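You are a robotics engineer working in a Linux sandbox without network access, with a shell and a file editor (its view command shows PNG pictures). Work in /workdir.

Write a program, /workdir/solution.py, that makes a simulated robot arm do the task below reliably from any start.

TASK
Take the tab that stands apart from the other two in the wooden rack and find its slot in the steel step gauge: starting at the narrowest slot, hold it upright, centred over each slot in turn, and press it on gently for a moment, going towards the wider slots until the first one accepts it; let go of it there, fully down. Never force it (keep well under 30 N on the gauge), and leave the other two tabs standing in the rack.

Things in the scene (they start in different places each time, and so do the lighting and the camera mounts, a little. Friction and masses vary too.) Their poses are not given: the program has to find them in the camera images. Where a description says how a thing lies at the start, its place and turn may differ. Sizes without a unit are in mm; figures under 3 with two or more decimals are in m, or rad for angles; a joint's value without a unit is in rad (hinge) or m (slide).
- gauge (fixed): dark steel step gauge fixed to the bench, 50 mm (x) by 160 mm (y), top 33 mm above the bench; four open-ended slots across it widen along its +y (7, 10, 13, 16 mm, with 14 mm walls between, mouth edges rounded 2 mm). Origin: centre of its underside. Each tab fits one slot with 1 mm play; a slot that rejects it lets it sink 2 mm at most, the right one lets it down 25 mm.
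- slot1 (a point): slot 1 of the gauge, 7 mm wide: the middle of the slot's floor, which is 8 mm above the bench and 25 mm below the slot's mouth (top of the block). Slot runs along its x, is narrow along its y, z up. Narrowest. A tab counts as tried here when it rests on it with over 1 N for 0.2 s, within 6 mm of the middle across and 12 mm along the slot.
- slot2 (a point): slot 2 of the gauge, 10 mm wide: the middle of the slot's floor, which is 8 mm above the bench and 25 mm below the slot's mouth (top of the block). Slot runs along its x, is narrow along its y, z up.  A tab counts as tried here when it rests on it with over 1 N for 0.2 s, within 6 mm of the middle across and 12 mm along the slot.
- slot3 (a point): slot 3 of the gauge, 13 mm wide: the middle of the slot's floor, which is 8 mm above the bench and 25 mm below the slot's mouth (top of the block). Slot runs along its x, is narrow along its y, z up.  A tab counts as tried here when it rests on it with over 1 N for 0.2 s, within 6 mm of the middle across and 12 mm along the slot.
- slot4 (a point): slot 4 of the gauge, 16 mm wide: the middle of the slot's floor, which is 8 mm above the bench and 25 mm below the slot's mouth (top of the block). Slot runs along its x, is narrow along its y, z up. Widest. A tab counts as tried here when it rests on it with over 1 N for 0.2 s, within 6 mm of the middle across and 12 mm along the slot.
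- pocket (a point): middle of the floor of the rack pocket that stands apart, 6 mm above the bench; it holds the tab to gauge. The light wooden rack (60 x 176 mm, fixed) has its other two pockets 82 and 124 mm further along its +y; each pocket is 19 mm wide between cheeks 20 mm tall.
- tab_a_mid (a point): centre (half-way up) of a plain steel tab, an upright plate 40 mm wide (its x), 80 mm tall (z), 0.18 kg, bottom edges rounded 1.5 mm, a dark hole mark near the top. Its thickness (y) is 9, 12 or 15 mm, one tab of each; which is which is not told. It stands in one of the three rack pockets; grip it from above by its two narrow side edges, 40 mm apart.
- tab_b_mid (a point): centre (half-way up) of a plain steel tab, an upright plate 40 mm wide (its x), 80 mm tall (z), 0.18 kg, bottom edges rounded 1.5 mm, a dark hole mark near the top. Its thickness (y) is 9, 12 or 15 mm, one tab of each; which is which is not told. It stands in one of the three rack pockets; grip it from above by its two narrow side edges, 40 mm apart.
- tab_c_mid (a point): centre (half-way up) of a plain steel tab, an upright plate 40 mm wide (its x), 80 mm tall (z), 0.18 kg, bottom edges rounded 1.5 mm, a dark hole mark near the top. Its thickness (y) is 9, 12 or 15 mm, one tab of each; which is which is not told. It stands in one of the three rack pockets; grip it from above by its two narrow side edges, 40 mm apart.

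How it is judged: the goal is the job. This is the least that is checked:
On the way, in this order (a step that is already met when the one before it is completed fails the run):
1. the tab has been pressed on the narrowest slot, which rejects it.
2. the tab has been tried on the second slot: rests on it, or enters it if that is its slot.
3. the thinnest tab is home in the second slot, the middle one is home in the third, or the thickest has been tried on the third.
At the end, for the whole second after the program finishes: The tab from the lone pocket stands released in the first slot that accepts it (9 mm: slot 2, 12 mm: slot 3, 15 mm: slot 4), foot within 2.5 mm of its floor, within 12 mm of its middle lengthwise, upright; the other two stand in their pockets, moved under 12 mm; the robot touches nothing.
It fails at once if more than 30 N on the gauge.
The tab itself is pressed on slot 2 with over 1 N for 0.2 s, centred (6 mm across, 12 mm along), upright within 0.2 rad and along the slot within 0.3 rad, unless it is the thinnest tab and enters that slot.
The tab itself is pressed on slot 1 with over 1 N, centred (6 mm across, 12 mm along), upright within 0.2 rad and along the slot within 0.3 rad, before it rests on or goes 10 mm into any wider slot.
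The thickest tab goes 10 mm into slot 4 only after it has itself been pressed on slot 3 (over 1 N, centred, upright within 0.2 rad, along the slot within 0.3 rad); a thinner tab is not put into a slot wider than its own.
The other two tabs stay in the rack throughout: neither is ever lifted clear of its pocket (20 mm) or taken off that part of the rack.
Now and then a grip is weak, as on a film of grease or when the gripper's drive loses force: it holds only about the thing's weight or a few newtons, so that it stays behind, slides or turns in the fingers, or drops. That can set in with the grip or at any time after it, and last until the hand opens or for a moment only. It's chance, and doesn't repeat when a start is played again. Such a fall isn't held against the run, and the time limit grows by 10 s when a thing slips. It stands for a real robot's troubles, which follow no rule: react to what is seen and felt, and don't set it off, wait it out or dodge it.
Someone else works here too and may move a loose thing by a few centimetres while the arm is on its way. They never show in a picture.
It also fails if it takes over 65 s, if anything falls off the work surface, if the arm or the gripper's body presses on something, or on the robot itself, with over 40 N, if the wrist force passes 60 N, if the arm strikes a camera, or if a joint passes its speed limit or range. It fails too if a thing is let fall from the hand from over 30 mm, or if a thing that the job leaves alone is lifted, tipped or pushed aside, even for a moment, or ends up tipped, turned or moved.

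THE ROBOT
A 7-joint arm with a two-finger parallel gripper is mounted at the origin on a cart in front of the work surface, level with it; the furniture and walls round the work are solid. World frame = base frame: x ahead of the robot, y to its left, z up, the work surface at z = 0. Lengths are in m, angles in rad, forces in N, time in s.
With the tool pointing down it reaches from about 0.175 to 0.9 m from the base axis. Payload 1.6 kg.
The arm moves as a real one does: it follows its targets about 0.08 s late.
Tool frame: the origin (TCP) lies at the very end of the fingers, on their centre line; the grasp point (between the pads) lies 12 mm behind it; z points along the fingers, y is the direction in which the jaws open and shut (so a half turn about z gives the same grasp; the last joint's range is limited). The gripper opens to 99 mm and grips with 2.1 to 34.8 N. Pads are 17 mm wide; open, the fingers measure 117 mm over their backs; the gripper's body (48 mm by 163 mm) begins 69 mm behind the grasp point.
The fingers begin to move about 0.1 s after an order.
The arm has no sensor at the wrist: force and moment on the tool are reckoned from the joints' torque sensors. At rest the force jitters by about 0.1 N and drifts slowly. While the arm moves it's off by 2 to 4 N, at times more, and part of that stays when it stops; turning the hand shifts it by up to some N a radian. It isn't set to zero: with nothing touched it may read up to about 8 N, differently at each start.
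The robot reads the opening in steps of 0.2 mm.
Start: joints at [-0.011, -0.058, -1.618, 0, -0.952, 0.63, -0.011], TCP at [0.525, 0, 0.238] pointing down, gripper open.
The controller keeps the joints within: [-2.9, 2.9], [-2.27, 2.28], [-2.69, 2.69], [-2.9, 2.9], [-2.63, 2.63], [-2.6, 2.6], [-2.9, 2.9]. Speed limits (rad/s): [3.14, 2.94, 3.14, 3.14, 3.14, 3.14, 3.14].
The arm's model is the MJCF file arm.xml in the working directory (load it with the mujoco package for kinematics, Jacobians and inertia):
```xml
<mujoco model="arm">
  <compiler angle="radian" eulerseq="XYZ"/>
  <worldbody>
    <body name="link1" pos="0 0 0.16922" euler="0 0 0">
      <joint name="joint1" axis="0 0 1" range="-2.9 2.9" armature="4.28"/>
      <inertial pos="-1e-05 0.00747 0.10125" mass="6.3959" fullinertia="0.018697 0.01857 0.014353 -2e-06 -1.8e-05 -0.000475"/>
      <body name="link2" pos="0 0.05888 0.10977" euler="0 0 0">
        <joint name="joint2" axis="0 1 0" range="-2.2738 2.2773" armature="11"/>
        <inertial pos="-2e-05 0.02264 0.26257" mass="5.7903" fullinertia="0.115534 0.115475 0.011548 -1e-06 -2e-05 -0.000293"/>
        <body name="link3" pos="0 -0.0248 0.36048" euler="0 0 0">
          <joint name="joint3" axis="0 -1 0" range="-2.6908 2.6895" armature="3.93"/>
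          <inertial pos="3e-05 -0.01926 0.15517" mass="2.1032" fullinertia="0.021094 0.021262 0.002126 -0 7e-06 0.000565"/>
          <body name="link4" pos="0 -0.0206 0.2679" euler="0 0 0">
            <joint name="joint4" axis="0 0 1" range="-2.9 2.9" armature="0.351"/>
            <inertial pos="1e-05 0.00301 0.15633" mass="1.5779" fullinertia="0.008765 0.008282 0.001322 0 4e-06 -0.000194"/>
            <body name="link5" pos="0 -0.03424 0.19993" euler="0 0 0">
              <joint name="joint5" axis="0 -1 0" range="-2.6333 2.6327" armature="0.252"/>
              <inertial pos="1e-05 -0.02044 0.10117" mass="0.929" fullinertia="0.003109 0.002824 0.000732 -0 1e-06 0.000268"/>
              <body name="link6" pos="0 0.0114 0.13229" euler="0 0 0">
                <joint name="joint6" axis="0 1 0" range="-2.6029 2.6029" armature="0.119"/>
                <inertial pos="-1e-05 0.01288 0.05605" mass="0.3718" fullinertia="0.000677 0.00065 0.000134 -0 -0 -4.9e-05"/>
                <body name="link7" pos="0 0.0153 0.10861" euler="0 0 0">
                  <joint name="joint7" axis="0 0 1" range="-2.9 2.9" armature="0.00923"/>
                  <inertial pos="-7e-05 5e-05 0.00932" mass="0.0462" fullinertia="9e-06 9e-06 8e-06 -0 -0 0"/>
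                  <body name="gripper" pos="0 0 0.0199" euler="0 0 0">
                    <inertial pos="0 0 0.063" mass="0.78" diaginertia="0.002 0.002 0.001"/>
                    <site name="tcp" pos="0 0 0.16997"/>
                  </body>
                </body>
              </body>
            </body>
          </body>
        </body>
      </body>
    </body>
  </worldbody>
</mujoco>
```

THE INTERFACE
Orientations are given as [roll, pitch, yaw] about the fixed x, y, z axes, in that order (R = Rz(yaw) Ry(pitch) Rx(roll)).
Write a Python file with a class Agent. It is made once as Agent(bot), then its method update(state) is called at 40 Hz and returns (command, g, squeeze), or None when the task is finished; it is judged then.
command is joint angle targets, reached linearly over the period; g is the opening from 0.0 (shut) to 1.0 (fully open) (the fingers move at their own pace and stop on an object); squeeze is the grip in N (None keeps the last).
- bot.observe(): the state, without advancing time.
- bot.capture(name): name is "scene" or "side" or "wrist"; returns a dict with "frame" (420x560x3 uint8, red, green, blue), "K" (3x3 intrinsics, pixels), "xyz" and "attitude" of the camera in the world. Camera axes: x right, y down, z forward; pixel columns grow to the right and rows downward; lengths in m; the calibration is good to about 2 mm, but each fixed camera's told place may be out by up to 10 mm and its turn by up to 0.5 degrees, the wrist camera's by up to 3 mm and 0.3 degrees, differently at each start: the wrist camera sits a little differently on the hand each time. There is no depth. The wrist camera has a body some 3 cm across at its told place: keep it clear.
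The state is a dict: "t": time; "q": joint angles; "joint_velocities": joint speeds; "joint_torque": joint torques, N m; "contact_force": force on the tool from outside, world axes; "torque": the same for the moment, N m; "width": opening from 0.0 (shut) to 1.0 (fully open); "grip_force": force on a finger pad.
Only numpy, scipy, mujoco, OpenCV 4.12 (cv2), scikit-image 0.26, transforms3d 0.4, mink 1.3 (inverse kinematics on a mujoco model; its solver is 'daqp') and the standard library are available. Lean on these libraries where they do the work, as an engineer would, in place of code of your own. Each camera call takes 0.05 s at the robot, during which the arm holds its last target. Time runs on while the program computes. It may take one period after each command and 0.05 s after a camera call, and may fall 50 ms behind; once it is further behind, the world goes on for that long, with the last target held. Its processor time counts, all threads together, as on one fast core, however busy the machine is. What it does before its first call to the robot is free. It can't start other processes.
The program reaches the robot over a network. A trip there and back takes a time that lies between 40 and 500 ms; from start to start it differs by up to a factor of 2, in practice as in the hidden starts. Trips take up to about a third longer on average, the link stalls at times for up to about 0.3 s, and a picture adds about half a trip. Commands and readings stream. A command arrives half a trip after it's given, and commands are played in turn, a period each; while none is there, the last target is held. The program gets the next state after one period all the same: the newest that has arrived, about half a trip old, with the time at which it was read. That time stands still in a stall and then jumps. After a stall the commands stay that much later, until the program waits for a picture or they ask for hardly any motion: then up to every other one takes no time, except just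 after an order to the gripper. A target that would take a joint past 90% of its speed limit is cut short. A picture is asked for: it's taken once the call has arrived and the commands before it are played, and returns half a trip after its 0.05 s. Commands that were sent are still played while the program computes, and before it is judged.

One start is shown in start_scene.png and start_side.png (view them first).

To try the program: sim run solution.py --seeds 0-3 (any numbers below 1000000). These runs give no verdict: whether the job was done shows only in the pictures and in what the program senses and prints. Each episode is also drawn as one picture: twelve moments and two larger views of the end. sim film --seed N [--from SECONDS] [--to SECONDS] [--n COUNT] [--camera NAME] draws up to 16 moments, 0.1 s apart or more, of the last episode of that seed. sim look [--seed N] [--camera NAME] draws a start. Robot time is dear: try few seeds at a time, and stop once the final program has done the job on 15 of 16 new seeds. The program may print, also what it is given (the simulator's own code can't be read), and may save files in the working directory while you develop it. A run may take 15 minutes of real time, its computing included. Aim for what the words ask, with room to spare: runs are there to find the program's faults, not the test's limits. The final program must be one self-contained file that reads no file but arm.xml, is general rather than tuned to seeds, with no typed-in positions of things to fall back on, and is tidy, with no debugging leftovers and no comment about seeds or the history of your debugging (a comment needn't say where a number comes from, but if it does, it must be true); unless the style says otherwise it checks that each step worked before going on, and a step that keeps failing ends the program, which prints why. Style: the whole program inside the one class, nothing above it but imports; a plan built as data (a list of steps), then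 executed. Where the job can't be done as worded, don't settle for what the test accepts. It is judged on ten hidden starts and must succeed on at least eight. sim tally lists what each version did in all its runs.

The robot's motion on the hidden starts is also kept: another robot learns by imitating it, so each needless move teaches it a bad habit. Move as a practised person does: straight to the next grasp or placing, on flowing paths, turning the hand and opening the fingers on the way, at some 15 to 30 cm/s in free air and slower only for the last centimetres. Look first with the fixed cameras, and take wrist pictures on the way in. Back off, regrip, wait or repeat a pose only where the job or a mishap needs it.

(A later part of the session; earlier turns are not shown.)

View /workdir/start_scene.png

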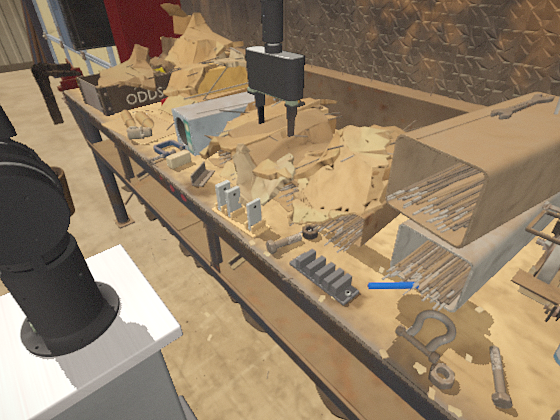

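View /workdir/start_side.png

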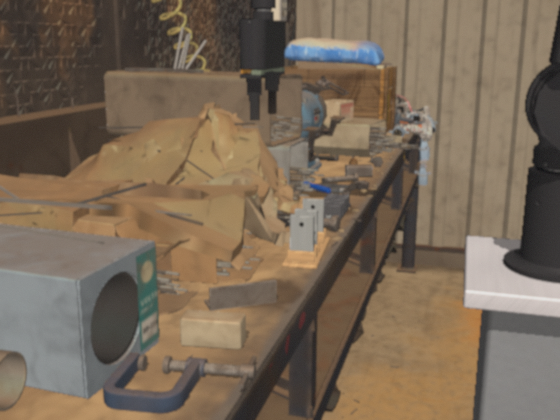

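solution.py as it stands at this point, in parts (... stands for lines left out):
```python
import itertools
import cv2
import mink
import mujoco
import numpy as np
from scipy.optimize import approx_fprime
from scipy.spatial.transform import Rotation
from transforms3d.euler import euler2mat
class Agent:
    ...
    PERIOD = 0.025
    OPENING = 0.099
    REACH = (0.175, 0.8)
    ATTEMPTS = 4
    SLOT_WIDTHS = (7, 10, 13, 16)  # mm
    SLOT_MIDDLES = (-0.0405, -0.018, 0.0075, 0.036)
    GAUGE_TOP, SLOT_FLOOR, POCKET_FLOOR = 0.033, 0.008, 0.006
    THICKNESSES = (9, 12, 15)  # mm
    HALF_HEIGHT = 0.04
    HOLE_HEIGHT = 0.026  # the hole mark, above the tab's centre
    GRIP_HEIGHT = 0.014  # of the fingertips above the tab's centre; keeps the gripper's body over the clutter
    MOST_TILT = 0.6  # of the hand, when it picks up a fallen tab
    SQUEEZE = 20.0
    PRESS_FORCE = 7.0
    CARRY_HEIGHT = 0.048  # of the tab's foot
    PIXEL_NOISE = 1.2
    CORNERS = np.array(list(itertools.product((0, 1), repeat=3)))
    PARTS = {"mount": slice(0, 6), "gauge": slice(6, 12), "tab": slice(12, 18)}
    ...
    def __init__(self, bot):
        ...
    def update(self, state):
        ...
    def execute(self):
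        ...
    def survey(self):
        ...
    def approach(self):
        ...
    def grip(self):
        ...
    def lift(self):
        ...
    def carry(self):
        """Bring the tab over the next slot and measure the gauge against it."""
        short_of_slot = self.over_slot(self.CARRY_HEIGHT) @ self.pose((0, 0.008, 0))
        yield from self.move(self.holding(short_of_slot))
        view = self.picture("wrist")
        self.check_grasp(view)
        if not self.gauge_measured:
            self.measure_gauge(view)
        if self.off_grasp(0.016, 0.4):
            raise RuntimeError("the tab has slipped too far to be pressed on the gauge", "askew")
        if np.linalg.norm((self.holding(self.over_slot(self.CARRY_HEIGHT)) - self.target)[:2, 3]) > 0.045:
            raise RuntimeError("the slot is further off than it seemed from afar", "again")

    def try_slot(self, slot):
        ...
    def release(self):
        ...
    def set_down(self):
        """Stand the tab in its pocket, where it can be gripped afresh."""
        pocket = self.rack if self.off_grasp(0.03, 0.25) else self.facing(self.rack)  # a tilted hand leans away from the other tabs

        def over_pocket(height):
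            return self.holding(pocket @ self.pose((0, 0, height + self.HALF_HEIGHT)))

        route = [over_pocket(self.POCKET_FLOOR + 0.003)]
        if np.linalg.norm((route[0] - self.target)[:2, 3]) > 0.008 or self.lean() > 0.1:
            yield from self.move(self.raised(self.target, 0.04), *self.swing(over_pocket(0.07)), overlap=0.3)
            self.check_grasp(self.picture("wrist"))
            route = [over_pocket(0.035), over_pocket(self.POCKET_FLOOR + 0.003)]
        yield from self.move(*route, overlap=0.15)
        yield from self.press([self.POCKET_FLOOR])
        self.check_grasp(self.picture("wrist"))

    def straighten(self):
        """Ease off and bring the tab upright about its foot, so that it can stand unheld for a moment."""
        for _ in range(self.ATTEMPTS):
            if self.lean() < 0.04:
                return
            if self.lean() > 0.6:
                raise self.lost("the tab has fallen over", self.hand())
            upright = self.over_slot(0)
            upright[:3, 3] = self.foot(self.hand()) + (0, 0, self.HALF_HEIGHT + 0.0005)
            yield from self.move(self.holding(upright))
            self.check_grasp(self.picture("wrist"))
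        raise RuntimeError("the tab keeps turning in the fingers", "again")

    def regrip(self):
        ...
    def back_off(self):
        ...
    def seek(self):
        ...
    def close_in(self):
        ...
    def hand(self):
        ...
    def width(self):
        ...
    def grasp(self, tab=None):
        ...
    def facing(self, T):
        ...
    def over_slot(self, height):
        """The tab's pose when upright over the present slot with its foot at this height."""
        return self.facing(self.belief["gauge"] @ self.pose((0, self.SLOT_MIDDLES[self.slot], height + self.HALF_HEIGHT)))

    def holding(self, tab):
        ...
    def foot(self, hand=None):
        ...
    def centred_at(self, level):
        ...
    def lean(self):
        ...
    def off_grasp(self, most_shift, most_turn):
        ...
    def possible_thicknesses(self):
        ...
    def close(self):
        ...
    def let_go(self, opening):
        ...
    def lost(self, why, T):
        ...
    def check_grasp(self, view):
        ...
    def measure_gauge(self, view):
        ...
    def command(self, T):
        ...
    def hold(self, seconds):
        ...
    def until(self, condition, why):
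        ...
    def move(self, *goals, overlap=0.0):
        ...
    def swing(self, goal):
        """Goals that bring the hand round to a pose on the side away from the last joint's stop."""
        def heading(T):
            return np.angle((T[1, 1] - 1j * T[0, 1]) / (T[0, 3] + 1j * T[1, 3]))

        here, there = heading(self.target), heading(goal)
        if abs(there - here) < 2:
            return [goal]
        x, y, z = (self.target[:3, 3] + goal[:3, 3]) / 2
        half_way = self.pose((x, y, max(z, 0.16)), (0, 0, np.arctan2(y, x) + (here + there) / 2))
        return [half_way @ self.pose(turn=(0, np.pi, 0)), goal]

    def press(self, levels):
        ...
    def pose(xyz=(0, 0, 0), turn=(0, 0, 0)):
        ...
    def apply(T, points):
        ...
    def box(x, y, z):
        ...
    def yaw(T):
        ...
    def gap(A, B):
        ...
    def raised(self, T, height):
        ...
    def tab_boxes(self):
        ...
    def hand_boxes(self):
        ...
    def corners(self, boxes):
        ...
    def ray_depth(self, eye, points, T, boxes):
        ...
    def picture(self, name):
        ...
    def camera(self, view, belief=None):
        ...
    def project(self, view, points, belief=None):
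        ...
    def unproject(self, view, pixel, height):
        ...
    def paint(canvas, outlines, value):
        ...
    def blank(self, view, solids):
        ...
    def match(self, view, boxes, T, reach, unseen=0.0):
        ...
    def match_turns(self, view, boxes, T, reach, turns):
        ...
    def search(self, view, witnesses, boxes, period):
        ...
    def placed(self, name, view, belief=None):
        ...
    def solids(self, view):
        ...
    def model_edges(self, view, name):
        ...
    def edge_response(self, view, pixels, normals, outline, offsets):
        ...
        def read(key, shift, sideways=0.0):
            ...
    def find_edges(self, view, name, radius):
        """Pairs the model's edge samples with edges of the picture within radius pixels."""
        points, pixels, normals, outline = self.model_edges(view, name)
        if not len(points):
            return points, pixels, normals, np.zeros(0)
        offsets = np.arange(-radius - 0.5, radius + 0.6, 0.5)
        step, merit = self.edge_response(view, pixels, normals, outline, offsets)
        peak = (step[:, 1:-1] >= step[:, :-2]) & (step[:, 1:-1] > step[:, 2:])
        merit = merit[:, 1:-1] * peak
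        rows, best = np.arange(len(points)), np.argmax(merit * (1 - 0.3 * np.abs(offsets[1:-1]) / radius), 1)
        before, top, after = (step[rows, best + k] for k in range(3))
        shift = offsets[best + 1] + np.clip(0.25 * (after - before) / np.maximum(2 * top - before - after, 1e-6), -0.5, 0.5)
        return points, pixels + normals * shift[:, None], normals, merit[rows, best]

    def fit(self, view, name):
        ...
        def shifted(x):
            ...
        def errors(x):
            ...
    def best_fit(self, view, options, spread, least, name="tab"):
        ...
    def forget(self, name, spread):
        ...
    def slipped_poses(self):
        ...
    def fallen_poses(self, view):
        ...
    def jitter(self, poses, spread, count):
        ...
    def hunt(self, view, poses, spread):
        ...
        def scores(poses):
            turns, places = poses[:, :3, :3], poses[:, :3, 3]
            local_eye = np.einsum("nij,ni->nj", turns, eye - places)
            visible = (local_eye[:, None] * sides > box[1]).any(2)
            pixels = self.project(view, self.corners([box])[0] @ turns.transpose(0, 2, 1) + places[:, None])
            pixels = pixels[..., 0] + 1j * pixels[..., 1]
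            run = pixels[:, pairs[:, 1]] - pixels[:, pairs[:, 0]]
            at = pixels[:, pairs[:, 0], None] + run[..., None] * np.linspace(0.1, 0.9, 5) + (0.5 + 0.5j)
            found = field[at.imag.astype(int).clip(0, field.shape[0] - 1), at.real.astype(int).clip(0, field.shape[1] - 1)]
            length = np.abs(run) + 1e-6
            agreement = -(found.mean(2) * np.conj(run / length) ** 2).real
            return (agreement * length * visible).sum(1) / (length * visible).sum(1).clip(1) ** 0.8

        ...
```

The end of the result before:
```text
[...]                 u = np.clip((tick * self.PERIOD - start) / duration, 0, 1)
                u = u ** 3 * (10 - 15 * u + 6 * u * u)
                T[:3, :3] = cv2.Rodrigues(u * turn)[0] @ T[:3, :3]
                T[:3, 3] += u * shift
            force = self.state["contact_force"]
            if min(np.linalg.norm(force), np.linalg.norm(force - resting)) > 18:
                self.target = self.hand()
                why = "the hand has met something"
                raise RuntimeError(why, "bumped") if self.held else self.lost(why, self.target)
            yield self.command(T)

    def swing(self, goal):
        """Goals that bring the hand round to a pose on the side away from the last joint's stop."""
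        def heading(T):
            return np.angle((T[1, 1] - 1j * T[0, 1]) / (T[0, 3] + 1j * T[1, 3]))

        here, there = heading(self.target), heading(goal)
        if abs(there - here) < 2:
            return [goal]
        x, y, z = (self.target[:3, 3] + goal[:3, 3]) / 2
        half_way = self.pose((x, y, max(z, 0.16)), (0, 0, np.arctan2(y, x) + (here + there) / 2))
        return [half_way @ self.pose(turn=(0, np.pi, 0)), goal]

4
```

```bash
cd /workdir; python - <<'E'
s=open('solution.py').read()
def rep(a,b):
    global s
    assert s.count(a)==1,a
    s=s.replace(a,b)
rep("abs(there - here) < 2:","abs(there - here) < 2.8:")
rep('''        pocket = self.rack if self.off_grasp(0.03, 0.25) else self.facing(self.rack)  # a tilted hand leans away from the other tabs
''','''        # A tilted hand has to lean away from the other tabs.
        pocket = self.rack if self.off_grasp(0.03, 0.25) else self.facing(self.rack)
''')
rep('''        return self.facing(self.belief["gauge"] @ self.pose((0, self.SLOT_MIDDLES[self.slot], height + self.HALF_HEIGHT)))
''','''        centre = (0, self.SLOT_MIDDLES[self.slot], height + self.HALF_HEIGHT)
        return self.facing(self.belief["gauge"] @ self.pose(centre))
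''')
rep("Ease off and bring the tab","Bring the tab")
rep('''            shift = offsets''' if False else '''        shift = offsets[best + 1] + np.clip(0.25 * (after - before) / np.maximum(2 * top - before - after, 1e-6), -0.5, 0.5)
''','''        vertex = 0.25 * (after - before) / np.maximum(2 * top - before - after, 1e-6)
        shift = offsets[best + 1] + np.clip(vertex, -0.5, 0.5)
''')
rep('''            found = field[at.imag.astype(int).clip(0, field.shape[0] - 1), at.real.astype(int).clip(0, field.shape[1] - 1)]
''','''            found = field.take(np.ravel_multi_index((at.imag.astype(int), at.real.astype(int)), field.shape, "clip"))
''')
open('solution.py','w').write(s)
E
awk 'length>120' solution.py; sed -n '470,$p' solution.py; sim run solution.py --seeds 200-207
```

```text
        half_way = self.pose((x, y, max(z, 0.16)), (0, 0, np.arctan2(y, x) + (here + there) / 2))
        return [half_way @ self.pose(turn=(0, np.pi, 0)), goal]

    def press(self, levels):
        """Lower the tab until it bears with a gentle force; returns False if nothing resists it.

        It creeps where its foot may meet one of the given levels. The target never leads the
        measured height by much, which bounds the force however late the readings are."""
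        free, speed, bearing = self.state["contact_force"][2], 0.0, 0.0
        most_friction = free + 4
        for _ in range(round(6 / self.PERIOD)):
            height, aim = self.foot(self.hand())[2], self.foot()[2]
            force = self.state["contact_force"][2] - free
            clear = all(not -0.002 < height - level < 0.001 for level in levels)
            if clear and force < 3:
                free = min(free + 0.2 * force, most_friction)
            bearing = bearing + self.PERIOD if force > 0.65 * self.PRESS_FORCE else 0
            if bearing > 0.2:
                return True
            if height < levels[-1] - 0.0035:  # the tab cannot be that low: it has slid up between the pads
                self.belief["tab"] = self.belief["tab"] @ self.pose((0, 0, levels[-1] - 0.0005 - height))
                self.loose = True
                return False
            sliding = levels[-1] + 0.0012 < aim and height < levels[0] - 0.0018 and force < 4
            wanted = 0.022 if sliding else np.clip(0.0007 * (self.PRESS_FORCE - force), 0, 0.006)
            speed = min(wanted, speed + 0.004)
            room = aim - (height - (0.005 if sliding else 0.0022))
            drop = np.clip(room, 0, speed * self.PERIOD)
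            if force > 2 * self.PRESS_FORCE:
                drop = min(aim - (height - 0.001), 0)
            yield self.command(self.raised(self.target, -drop))
        return False

    # ------------------------------------------------------------------ geometry

    @staticmethod
    def pose(xyz=(0, 0, 0), turn=(0, 0, 0)):
        """Homogeneous transform from a translation and a rotation vector."""
        T = np.eye(4)
        T[:3, :3] = cv2.Rodrigues(np.array(turn, float))[0]
        T[:3, 3] = xyz
        return T

    @staticmethod
    def apply(T, points):
        return points @ T[:3, :3].T + T[:3, 3]

    @staticmethod
    def box(x, y, z):
        """Lower and upper corner, in m, of a box given by its three extents in mm."""
        return np.array([x, y, z], float).T / 1000

    @staticmethod
    def yaw(T):
        return np.arctan2(T[1, 0], T[0, 0])

    @staticmethod
    def gap(A, B):
        """Distance and angle between two poses."""
        return np.linalg.norm((A - B)[:3, 3]), np.linalg.norm(cv2.Rodrigues(A[:3, :3].T @ B[:3, :3])[0])

    def raised(self, T, height):
        return self.pose((0, 0, height)) @ T

    def tab_boxes(self):
        return [self.box((-20, 20), (-self.thickness / 2, self.thickness / 2), (-40, 40))]

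    def hand_boxes(self):
        inner = self.width() * 500 + 1.5
        return [self.box((-9, 9), (inner, inner + 10), (-90, 1)),
                self.box((-9, 9), (-inner - 10, -inner), (-90, 1)),
                self.box((-24, 24), (-85, 85), (-140, -92))]

    def corners(self, boxes):
        return np.array(boxes)[:, self.CORNERS, np.arange(3)]

    def ray_depth(self, eye, points, T, boxes):
        """Where each ray eye -> point first meets the boxes (1 = at the point, inf = never)."""
        inverse = np.linalg.inv(T)
        start = self.apply(inverse, eye)
        ray = self.apply(inverse, points) - start + 1e-12
        t = (np.array(boxes) - start)[None] / ray[:, None, None]
        near, far = t.min(2).max(2), t.max(2).min(2)
        return np.where((near < far) & (far > 0), near, np.inf).min(1)

    # ------------------------------------------------------------------ vision

    def picture(self, name):
        """A view: the picture, its camera and a map of where it has the colour of steel."""
        shot = self.bot.capture(name)
        self.state = self.bot.observe()
        image = cv2.GaussianBlur(shot["frame"].astype(np.float32), (0, 0), 0.7)
        red, blue = image[..., 0] + 4, image[..., 2] + 4
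        warmth = (red - blue) / (red + blue)
        steel = np.clip((0.15 - warmth) / 0.12, 0, 1) * np.clip((warmth + 0.25) / 0.1, 0, 1)
        steel[::2, ::2] += 0.05  # a correlation is undefined on a perfectly even patch
        told = self.pose(shot["xyz"])
        told[:3, :3] = euler2mat(*shot["attitude"])
        view = {"image": image, "steel": steel, "K": np.array(shot["K"]), "told": told, "hand": None}
        if name == "wrist":
            if self.lens is None:  # the camera's told place on the hand, taken while the arm is still at rest
                self.lens = np.linalg.inv(self.hand()) @ told
            view["hand"] = told @ np.linalg.inv(self.lens)
            view["fingers"] = self.hand_boxes()
        return view

    def camera(self, view, belief=None):
        if view["hand"] is None:
            return view["told"]
        return view["told"] @ (belief or self.belief)["mount"]

    def project(self, view, points, belief=None):
        T = self.camera(view, belief)
        p = (points - T[:3, 3]) @ T[:3, :3] @ view["K"].T
        return p[..., :2] / np.maximum(p[..., 2:], 1e-3)

    def unproject(self, view, pixel, height):
        T = self.camera(view)
        ray = T[:3, :3] @ np.linalg.solve(view["K"], [*pixel, 1])
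        return T[:3, 3] + ray * (height - T[2, 3]) / ray[2]

    @staticmethod
    def paint(canvas, outlines, value):
        for pixels in outlines:
            hull = cv2.convexHull(np.clip(pixels * 16, -1e6, 1e6).astype(np.int32))
            cv2.fillConvexPoly(canvas, hull, value, cv2.LINE_8, 4)

    def blank(self, view, solids):
        """The view with the given (pose, boxes) solids painted out of its steel map."""
        steel = view["steel"].copy()
        for T, boxes in solids:
            self.paint(steel, self.project(view, self.apply(T, self.corners(boxes))), 0.3)
        return {**view, "steel": steel}

    def match(self, view, boxes, T, reach, unseen=0.0):
        """Slide a silhouette up to reach over the steel map; returns (correlation, pose).

        A silhouette that lies mostly outside the picture scores unseen."""
        points = self.apply(T, self.corners(boxes))
        outlines, middle = self.project(view, points), points.mean((0, 1))
        size = np.array(view["steel"].shape[::-1])
        scale = view["K"][0, 0] / np.linalg.norm(middle - view["told"][:3, 3])
        margin, slide = int(4 + 0.006 * scale), int(reach * scale) + 1
        full = np.array([outlines.min((0, 1)) - margin, outlines.max((0, 1)) + margin + 1]).astype(int)
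        low, high = np.clip(full, 0, size)
        if np.prod(high - low) < 0.5 * np.prod(full[1] - full[0]):
            return unseen, T
        template = np.zeros((high - low)[::-1], np.float32)
        self.paint(template, outlines - low, 1.0)
        start, stop = np.maximum(low - slide, 0), np.minimum(high + slide, size)
        window = view["steel"][start[1]:stop[1], start[0]:stop[0]]
        if window.sum() < 0.3 * template.sum():
            return 0.0, T
        _, score, _, at = cv2.minMaxLoc(cv2.matchTemplate(window, template, cv2.TM_CCOEFF_NORMED))
        moved = self.unproject(view, self.project(view, middle) + start + at - low, middle[2])
        return score, self.pose(moved - middle) @ T

    def match_turns(self, view, boxes, T, reach, turns):
        """The best match among several turns about the vertical."""
        place = self.pose(T[:3, 3])
        spun = (place @ self.pose(turn=(0, 0, a)) @ np.linalg.inv(place) @ T for a in turns)
        return max((self.match(view, boxes, S, reach) for S in spun), key=lambda m: m[0])

    def search(self, view, witnesses, boxes, period):
        """Find a thing anywhere on the bench within reach; other views weigh the candidates."""
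        cells = itertools.product(np.arange(0.3, 0.8, 0.2), np.arange(-0.5, 0.6, 0.2), np.arange(0, period, np.pi / 9))
        found = [self.match(view, boxes, self.pose((x, y, 0), (0, 0, a)), 0.1) for x, y, a in cells]
        distinct = []
        for _, T in sorted(found, key=lambda m: -m[0]):
            if len(distinct) < 6 and self.REACH[0] < np.linalg.norm(T[:2, 3]) < self.REACH[1] and all(
                    np.linalg.norm(T[:3, 3] - S[:3, 3]) > 0.04 or T[:3, 0] @ S[:3, 0] < 0.7 for S in distinct):
                distinct.append(T)
        turns = [a + flip for a in np.linspace(-0.3, 0.3, 11) for flip in np.arange(0, 6, period)]
        refined = [self.match_turns(view, boxes, T, 0.02, turns) for T in distinct]
        weighed = [(score + sum(0.5 * self.match(other, boxes, T, 0.025, 0.5)[0] for other in witnesses), T)
                   for score, T in refined]
        return max(weighed, key=lambda m: m[0], default=(0, np.eye(4)))

    def placed(self, name, view, belief=None):
        """World pose of the gauge or the tab when the view was taken."""
        T = (belief or self.belief)[name]
        return view["hand"] @ T if name == "tab" and self.held else T

    def solids(self, view):
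        """Everything modelled that can hide an edge, as (pose, boxes)."""
        things = [(self.placed("gauge", view), self.gauge_boxes), (self.placed("tab", view), self.tab_boxes()),
                  (self.rack, self.cheek_boxes)]
        return things + ([(view["hand"], view["fingers"])] if view["hand"] is not None else [])

    def model_edges(self, view, name):
        """Samples of a body's visible edges: points on the body, pixels, outward normals,
        and how strongly steel just beyond the edge counts against it."""
        T, eye = self.placed(name, view), self.camera(view)[:3, 3]
        local_eye = self.apply(np.linalg.inv(T), eye)
        points, along, outward = [], [], []
        for box in self.gauge_boxes if name == "gauge" else self.tab_boxes():
            facing = np.array([local_eye < box[0], local_eye > box[1]])
            for axis, i, j in itertools.product(range(3), (0, 1), (0, 1)):
                a, b = (axis + 1) % 3, (axis + 2) % 3
                if not (facing[i, a] or facing[j, b]):
                    continue
                ends = box.copy()
                ends[:, axis] += (0.002, -0.002)
                ends[:, a], ends[:, b] = box[i, a], box[j, b]
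                span = np.linalg.norm(np.subtract(*self.project(view, self.apply(T, ends))))
                p = np.linspace(*ends, min(int(span / 3), 80) + 1)
                out = np.zeros(3)
                out[a], out[b] = 2 * i - 1, 2 * j - 1
                points.append(p)
                along.append(np.tile(np.eye(3)[axis], (len(p), 1)))
                outward.append(np.tile(out, (len(p), 1)))
        points, along, outward = map(np.concatenate, (points, along, outward))
        if name == "tab":  # the rounded edges of its foot show a little inside the box
            points = points - 0.0004 * outward * ((outward[:, 1] != 0) & (outward[:, 2] < 0))[:, None]
        beside = self.apply(T, points + 0.001 * outward)
        depth = np.min([self.ray_depth(eye, beside, *solid) for solid in self.solids(view)], 0)
        pixels = self.project(view, self.apply(T, points))
        tangent = self.project(view, self.apply(T, points + 0.001 * along)) - pixels
        length = np.linalg.norm(tangent, axis=1, keepdims=True)
        normals = tangent[:, ::-1] * (1, -1) / (length + 1e-9)
        normals *= np.sign(np.sum(normals * (self.project(view, beside) - pixels), 1, keepdims=True) + 1e-9)
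        outline = np.isinf(depth)
        keep = outline if name == "gauge" else depth > 1
        keep = keep & (self.apply(T, points)[:, 2] > 0.001)
        keep &= np.all((pixels > 6) & (pixels < np.array(view["steel"].shape[::-1]) - 7), 1)
        return points[keep], pixels[keep], normals[keep], outline[keep] * (0.8 if name == "gauge" else 0.4)

    def edge_response(self, view, pixels, normals, outline, offsets):
        """Colour step across each sample at each offset, and how much it looks like an edge of steel."""
        def read(key, shift, sideways=0.0):
            at = pixels[:, None] + normals[:, None] * (offsets + shift)[:, None]
            at = at + sideways * (normals[:, ::-1] * (1, -1))[:, None]
            return cv2.remap(view[key], at.astype(np.float32), None, cv2.INTER_LINEAR)
        step = np.linalg.norm(sum(read("image", 0.75, s) - read("image", -0.75, s) for s in (-1.5, 0, 1.5)) / 3, axis=2)
        gate = read("steel", -2) * (1 - outline[:, None] * read("steel", 2))
        return step, gate * step / (step + 6)

    def find_edges(self, view, name, radius):
        """Pairs the model's edge samples with edges of the picture within radius pixels."""
        points, pixels, normals, outline = self.model_edges(view, name)
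        if not len(points):
            return points, pixels, normals, np.zeros(0)
        offsets = np.arange(-radius - 0.5, radius + 0.6, 0.5)
        step, merit = self.edge_response(view, pixels, normals, outline, offsets)
        peak = (step[:, 1:-1] >= step[:, :-2]) & (step[:, 1:-1] > step[:, 2:])
        merit = merit[:, 1:-1] * peak
        rows, best = np.arange(len(points)), np.argmax(merit * (1 - 0.3 * np.abs(offsets[1:-1]) / radius), 1)
        before, top, after = (step[rows, best + k] for k in range(3))
        vertex = 0.25 * (after - before) / np.maximum(2 * top - before - after, 1e-6)
        shift = offsets[best + 1] + np.clip(vertex, -0.5, 0.5)
        return points, pixels + normals * shift[:, None], normals, merit[rows, best]

    def fit(self, view, name):
        """Robust Kalman update of the belief from a body's edges in the view.

        Returns the share of its edge samples that then lie on an edge of the picture."""
        prior, prior_information = self.belief, np.linalg.inv(self.covariance)
        x = np.zeros(18)

        def shifted(x):
            return {key: prior[key] @ self.pose(x[part][:3], x[part][3:]) for key, part in self.PARTS.items()}

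        def errors(x):
            belief = shifted(x)
            seen = self.project(view, self.apply(self.placed(name, view, belief), points), belief)
            return np.sum((seen - pixels) * normals, 1)

        for radius in (5, 3, 2):
            points, pixels, normals, merit = self.find_edges(view, name, radius)
            if len(points) < 20:
                return 0.0
            start, error, jacobian = x, errors(x), approx_fprime(x, errors, 1e-6)
            for _ in range(8):
                miss = error + jacobian @ (x - start)
                weight = merit / (1 + (miss / (0.25 * radius)) ** 2) / self.PIXEL_NOISE ** 2
                information = jacobian.T @ (weight[:, None] * jacobian) + prior_information
                x = np.linalg.solve(information, jacobian.T @ (weight * (jacobian @ start - error)))
            self.belief = shifted(x)
        self.covariance = np.linalg.inv(information)
        return np.mean((np.abs(errors(x)) < 1) * np.clip(merit / 0.4, 0, 1))

    def best_fit(self, view, options, spread, least, name="tab"):
        """Fit a body from each (pose, tab thickness) option; adopt the best if its quality reaches least."""
        before = (self.belief, self.covariance, self.thickness)
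        results = [(0.0, before)]
        for T, thickness in options:
            self.belief, self.covariance, self.thickness = {**before[0], name: T}, before[1], thickness
            self.forget(name, spread)
            results.append((self.fit(view, name), (self.belief, self.covariance, thickness)))
        quality, best = max(results, key=lambda result: result[0])
        self.belief, self.covariance, self.thickness = best if quality >= least else before
        return quality >= least

    def forget(self, name, spread):
        """Restart a body's uncertainty at the given deviations (shift, then turn, in its own frame)."""
        part = self.PARTS[name]
        self.covariance = self.covariance.copy()
        self.covariance[part, :] = self.covariance[:, part] = 0
        self.covariance[part, part] = np.diag(np.square(spread))

    # ------------------------------------------------------------------ finding a tab that has moved

    def slipped_poses(self):
        """Poses in the hand that the tab can take by sliding and turning between the pads."""
        slides = itertools.product(np.arange(-0.008, 0.0081, 0.002), np.arange(-0.03, 0.024, 0.002))
        shifts = np.array([self.pose((x, self.belief["tab"][1, 3], z)) for x, z in slides])
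        turns = np.array([self.pose(turn=(0, a, 0)) for a in np.arange(-1.44, 1.45, 0.08)])
        return (shifts[:, None] @ turns @ np.linalg.inv(self.grasp())).reshape(-1, 4, 4)

    def fallen_poses(self, view):
        """Poses of a tab that has come to rest: leaning in its pocket, or with its hole mark on a dark spot."""
        poses = [self.rack @ self.pose((x, -0.012 * a, self.POCKET_FLOOR + 0.005 * abs(a)), (-a, 0, 0))
                 @ self.pose((0, 0, self.HALF_HEIGHT))
                 for x in np.arange(-0.012, 0.013, 0.004) for a in np.arange(-0.5, 0.51, 0.05)]
        grey = view["image"].mean(2)
        disc = cv2.getStructuringElement(cv2.MORPH_ELLIPSE, (21, 21))
        around = cv2.morphologyEx(grey, cv2.MORPH_CLOSE, disc)
        on_steel = cv2.blur(view["steel"], (21, 21)) > 0.6
        _, _, stats, spots = cv2.connectedComponentsWithStats(((grey < 0.55 * around) & on_steel).astype(np.uint8))
        columns, rows = np.round(spots).astype(int).T
        ringed = around > 1.25 * cv2.medianBlur(grey.astype(np.uint8), 31)  # like the gauge's screws
        spots = spots[(stats[:, 4] > 12) & (stats[:, 2:4].max(1) < 20) & ~ringed[rows, columns]]
        turns = np.array([euler2mat(tilt, 0, yaw) for tilt in np.arange(0, 1.9, np.pi / 16)
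                          for yaw in np.arange(0, 2 * np.pi, np.pi / 18)])
        holes = turns @ (0, self.thickness / 2000, self.HOLE_HEIGHT)
        lowest = (turns @ self.corners(self.tab_boxes())[0].T)[:, 2].min(1)
        for spot, support in itertools.product(spots[:8], (0, self.GAUGE_TOP)):
            batch = np.tile(np.eye(4), (len(turns), 1, 1))
            batch[:, :3, :3] = turns
            batch[:, :3, 3] = self.unproject(view, spot, (support - lowest + holes[:, 2])[:, None]) - holes
            over_walls = np.abs(self.apply(np.linalg.inv(self.belief["gauge"]), batch[:, :3, 3])[:, :2]) < (0.035, 0.06)
            poses.extend(batch[over_walls.all(1)] if support else batch)
        poses = np.array(poses)
        others = self.apply(self.rack, self.corners(self.trio_boxes[1:]).mean(1))
        return poses[np.linalg.norm(poses[:, None, :2, 3] - others[:, :2], axis=2).min(1) > 0.03]

    def jitter(self, poses, spread, count):
        noise = self.random.normal(size=(len(poses) * count, 6)) * spread
        steps = np.tile(np.eye(4), (len(noise), 1, 1))
        steps[:, :3, :3], steps[:, :3, 3] = Rotation.from_rotvec(noise[:, 3:]).as_matrix(), noise[:, :3]
        return np.repeat(poses, count, 0) @ steps

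    def hunt(self, view, poses, spread):
        """Narrow many world poses of the tab down to a few options whose edges run along the picture's."""
        # Edge directions as complex numbers of twice the angle, so that light-dark equals dark-light.
        logarithm = np.log(view["image"] + 8)
        gradient = cv2.Sobel(logarithm, -1, 1, 0) + 1j * cv2.Sobel(logarithm, -1, 0, 1)
        field = (gradient ** 2).sum(2)
        field *= cv2.dilate(view["steel"], np.ones((5, 5))) / (np.abs(field) + 0.15)
        field = cv2.GaussianBlur(field.real, (0, 0), 1.5) + 1j * cv2.GaussianBlur(field.imag, (0, 0), 1.5)
        field[[0, -1]] = field[:, [0, -1]] = 0
        box, eye = self.tab_boxes()[0], self.camera(view)[:3, 3]
        pairs = np.array([p for p in itertools.combinations(range(8), 2) if p[0] ^ p[1] in (1, 2, 4)])
        sides = self.CORNERS[pairs].sum(1) - 1

        def scores(poses):
            turns, places = poses[:, :3, :3], poses[:, :3, 3]
            local_eye = np.einsum("nij,ni->nj", turns, eye - places)
            visible = (local_eye[:, None] * sides > box[1]).any(2)
            pixels = self.project(view, self.corners([box])[0] @ turns.transpose(0, 2, 1) + places[:, None])
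            pixels = pixels[..., 0] + 1j * pixels[..., 1]
            run = pixels[:, pairs[:, 1]] - pixels[:, pairs[:, 0]]
            at = pixels[:, pairs[:, 0], None] + run[..., None] * np.linspace(0.1, 0.9, 5) + (0.5 + 0.5j)
            found = field.take(np.ravel_multi_index((at.imag.astype(int), at.real.astype(int)), field.shape, "clip"))
            length = np.abs(run) + 1e-6
            agreement = -(found.mean(2) * np.conj(run / length) ** 2).real
            return (agreement * length * visible).sum(1) / (length * visible).sum(1).clip(1) ** 0.8

        poses = poses[np.argsort(-scores(poses))[:40]]
        for scale in (1, 0.6, 0.35):
            brood = self.jitter(poses, scale * np.array(spread), 30).reshape(-1, 30, 4, 4)
            brood[:, 0] = poses
            merit = scores(brood.reshape(-1, 4, 4)).reshape(-1, 30)
            poses = brood[np.arange(len(brood)), merit.argmax(1)][np.argsort(-merit.max(1))]
        return [(T, self.thickness) for T in poses[:5]]
seed 200: ran (14.79 s, 0.54 s of it while the program computed)
  peaks (forces smoothed over 0.04 s; joint_speed as a share of its limit): {'wrist_N': 7.97, 'joint_speed': 0.59}
  printed:
    Slot 1 rejects the tab.
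    Slot 2 accepts the tab.
    Done: the 9 mm tab stands in slot 2.
seed 201: ran (17.77 s, 0.53 s of it while the program computed)
  peaks (forces smoothed over 0.04 s; joint_speed as a share of its limit): {'wrist_N': 8.84, 'joint_speed': 0.68}
  printed:
    Slot 1 rejects the tab.
    Slot 2 rejects the tab.
    Slot 3 rejects the tab.
    Slot 4 accepts the tab.
    Done: the 15 mm tab stands in slot 4.
seed 202: ran (17.14 s, 0.62 s of it while the program computed)
  peaks (forces smoothed over 0.04 s; joint_speed as a share of its limit): {'wrist_N': 7.25, 'joint_speed': 0.72}
  printed:
    Slot 1 rejects the tab.
    Slot 2 rejects the tab.
    Slot 3 rejects the tab.
    Slot 4 accepts the tab.
    Done: the 15 mm tab stands in slot 4.
seed 203: ran (15.74 s, 0.64 s of it while the program computed)
  peaks (forces smoothed over 0.04 s; joint_speed as a share of its limit): {'wrist_N': 7.22, 'joint_speed': 0.7}
  printed:
    Slot 1 rejects the tab.
    Slot 2 rejects the tab.
    Slot 3 accepts the tab.
    Done: the 12 mm tab stands in slot 3.
seed 204: ran (15.87 s, 0.7 s of it while the program computed)
  peaks (forces smoothed over 0.04 s; joint_speed as a share of its limit): {'wrist_N': 7.71, 'joint_speed': 0.66}
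  printed:
    Slot 1 rejects the tab.
    Slot 2 rejects the tab.
    Slot 3 accepts the tab.
    Done: the 12 mm tab stands in slot 3.
seed 205: ran (15.21 s, 0.82 s of it while the program computed)
  peaks (forces smoothed over 0.04 s; joint_speed as a share of its limit): {'wrist_N': 8.66, 'joint_speed': 0.71}
  printed:
    Slot 1 rejects the tab.
    Slot 2 accepts the tab.
    Done: the 9 mm tab stands in slot 2.
seed 206: ran (16.87 s, 0.72 s of it while the program computed)
  peaks (forces smoothed over 0.04 s; joint_speed as a share of its limit): {'wrist_N': 2.79, 'joint_speed': 0.58}
  printed:
    Slot 1 rejects the tab.
    Slot 2 rejects the tab.
    Slot 3 accepts the tab.
    Done: the 12 mm tab stands in slot 3.
seed 207: ran (19.21 s, 0.6 s of it while the program computed)
  peaks (forces smoothed over 0.04 s; joint_speed as a share of its limit): {'wrist_N': 9.66, 'joint_speed': 0.62}
  printed:
    Slot 1 rejects the tab.
    Slot 2 rejects the tab.
    Slot 3 rejects the tab.
    Slot 4 accepts the tab.
    Done: the 15 mm tab stands in slot 4.
seed 200 drawn, picture: /workdir/pics/film_73_200.png
seed 201 drawn, picture: /workdir/pics/film_73_201.png
seed 202 drawn, picture: /workdir/pics/film_73_202.png
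seed 203 drawn, picture: /workdir/pics/film_73_203.png
seed 204 drawn, picture: /workdir/pics/film_73_204.png
seed 205 drawn, picture: /workdir/pics/film_73_205.png
seed 206 drawn, picture: /workdir/pics/film_73_206.png
seed 207 drawn, picture: /workdir/pics/film_73_207.png
8 run
```

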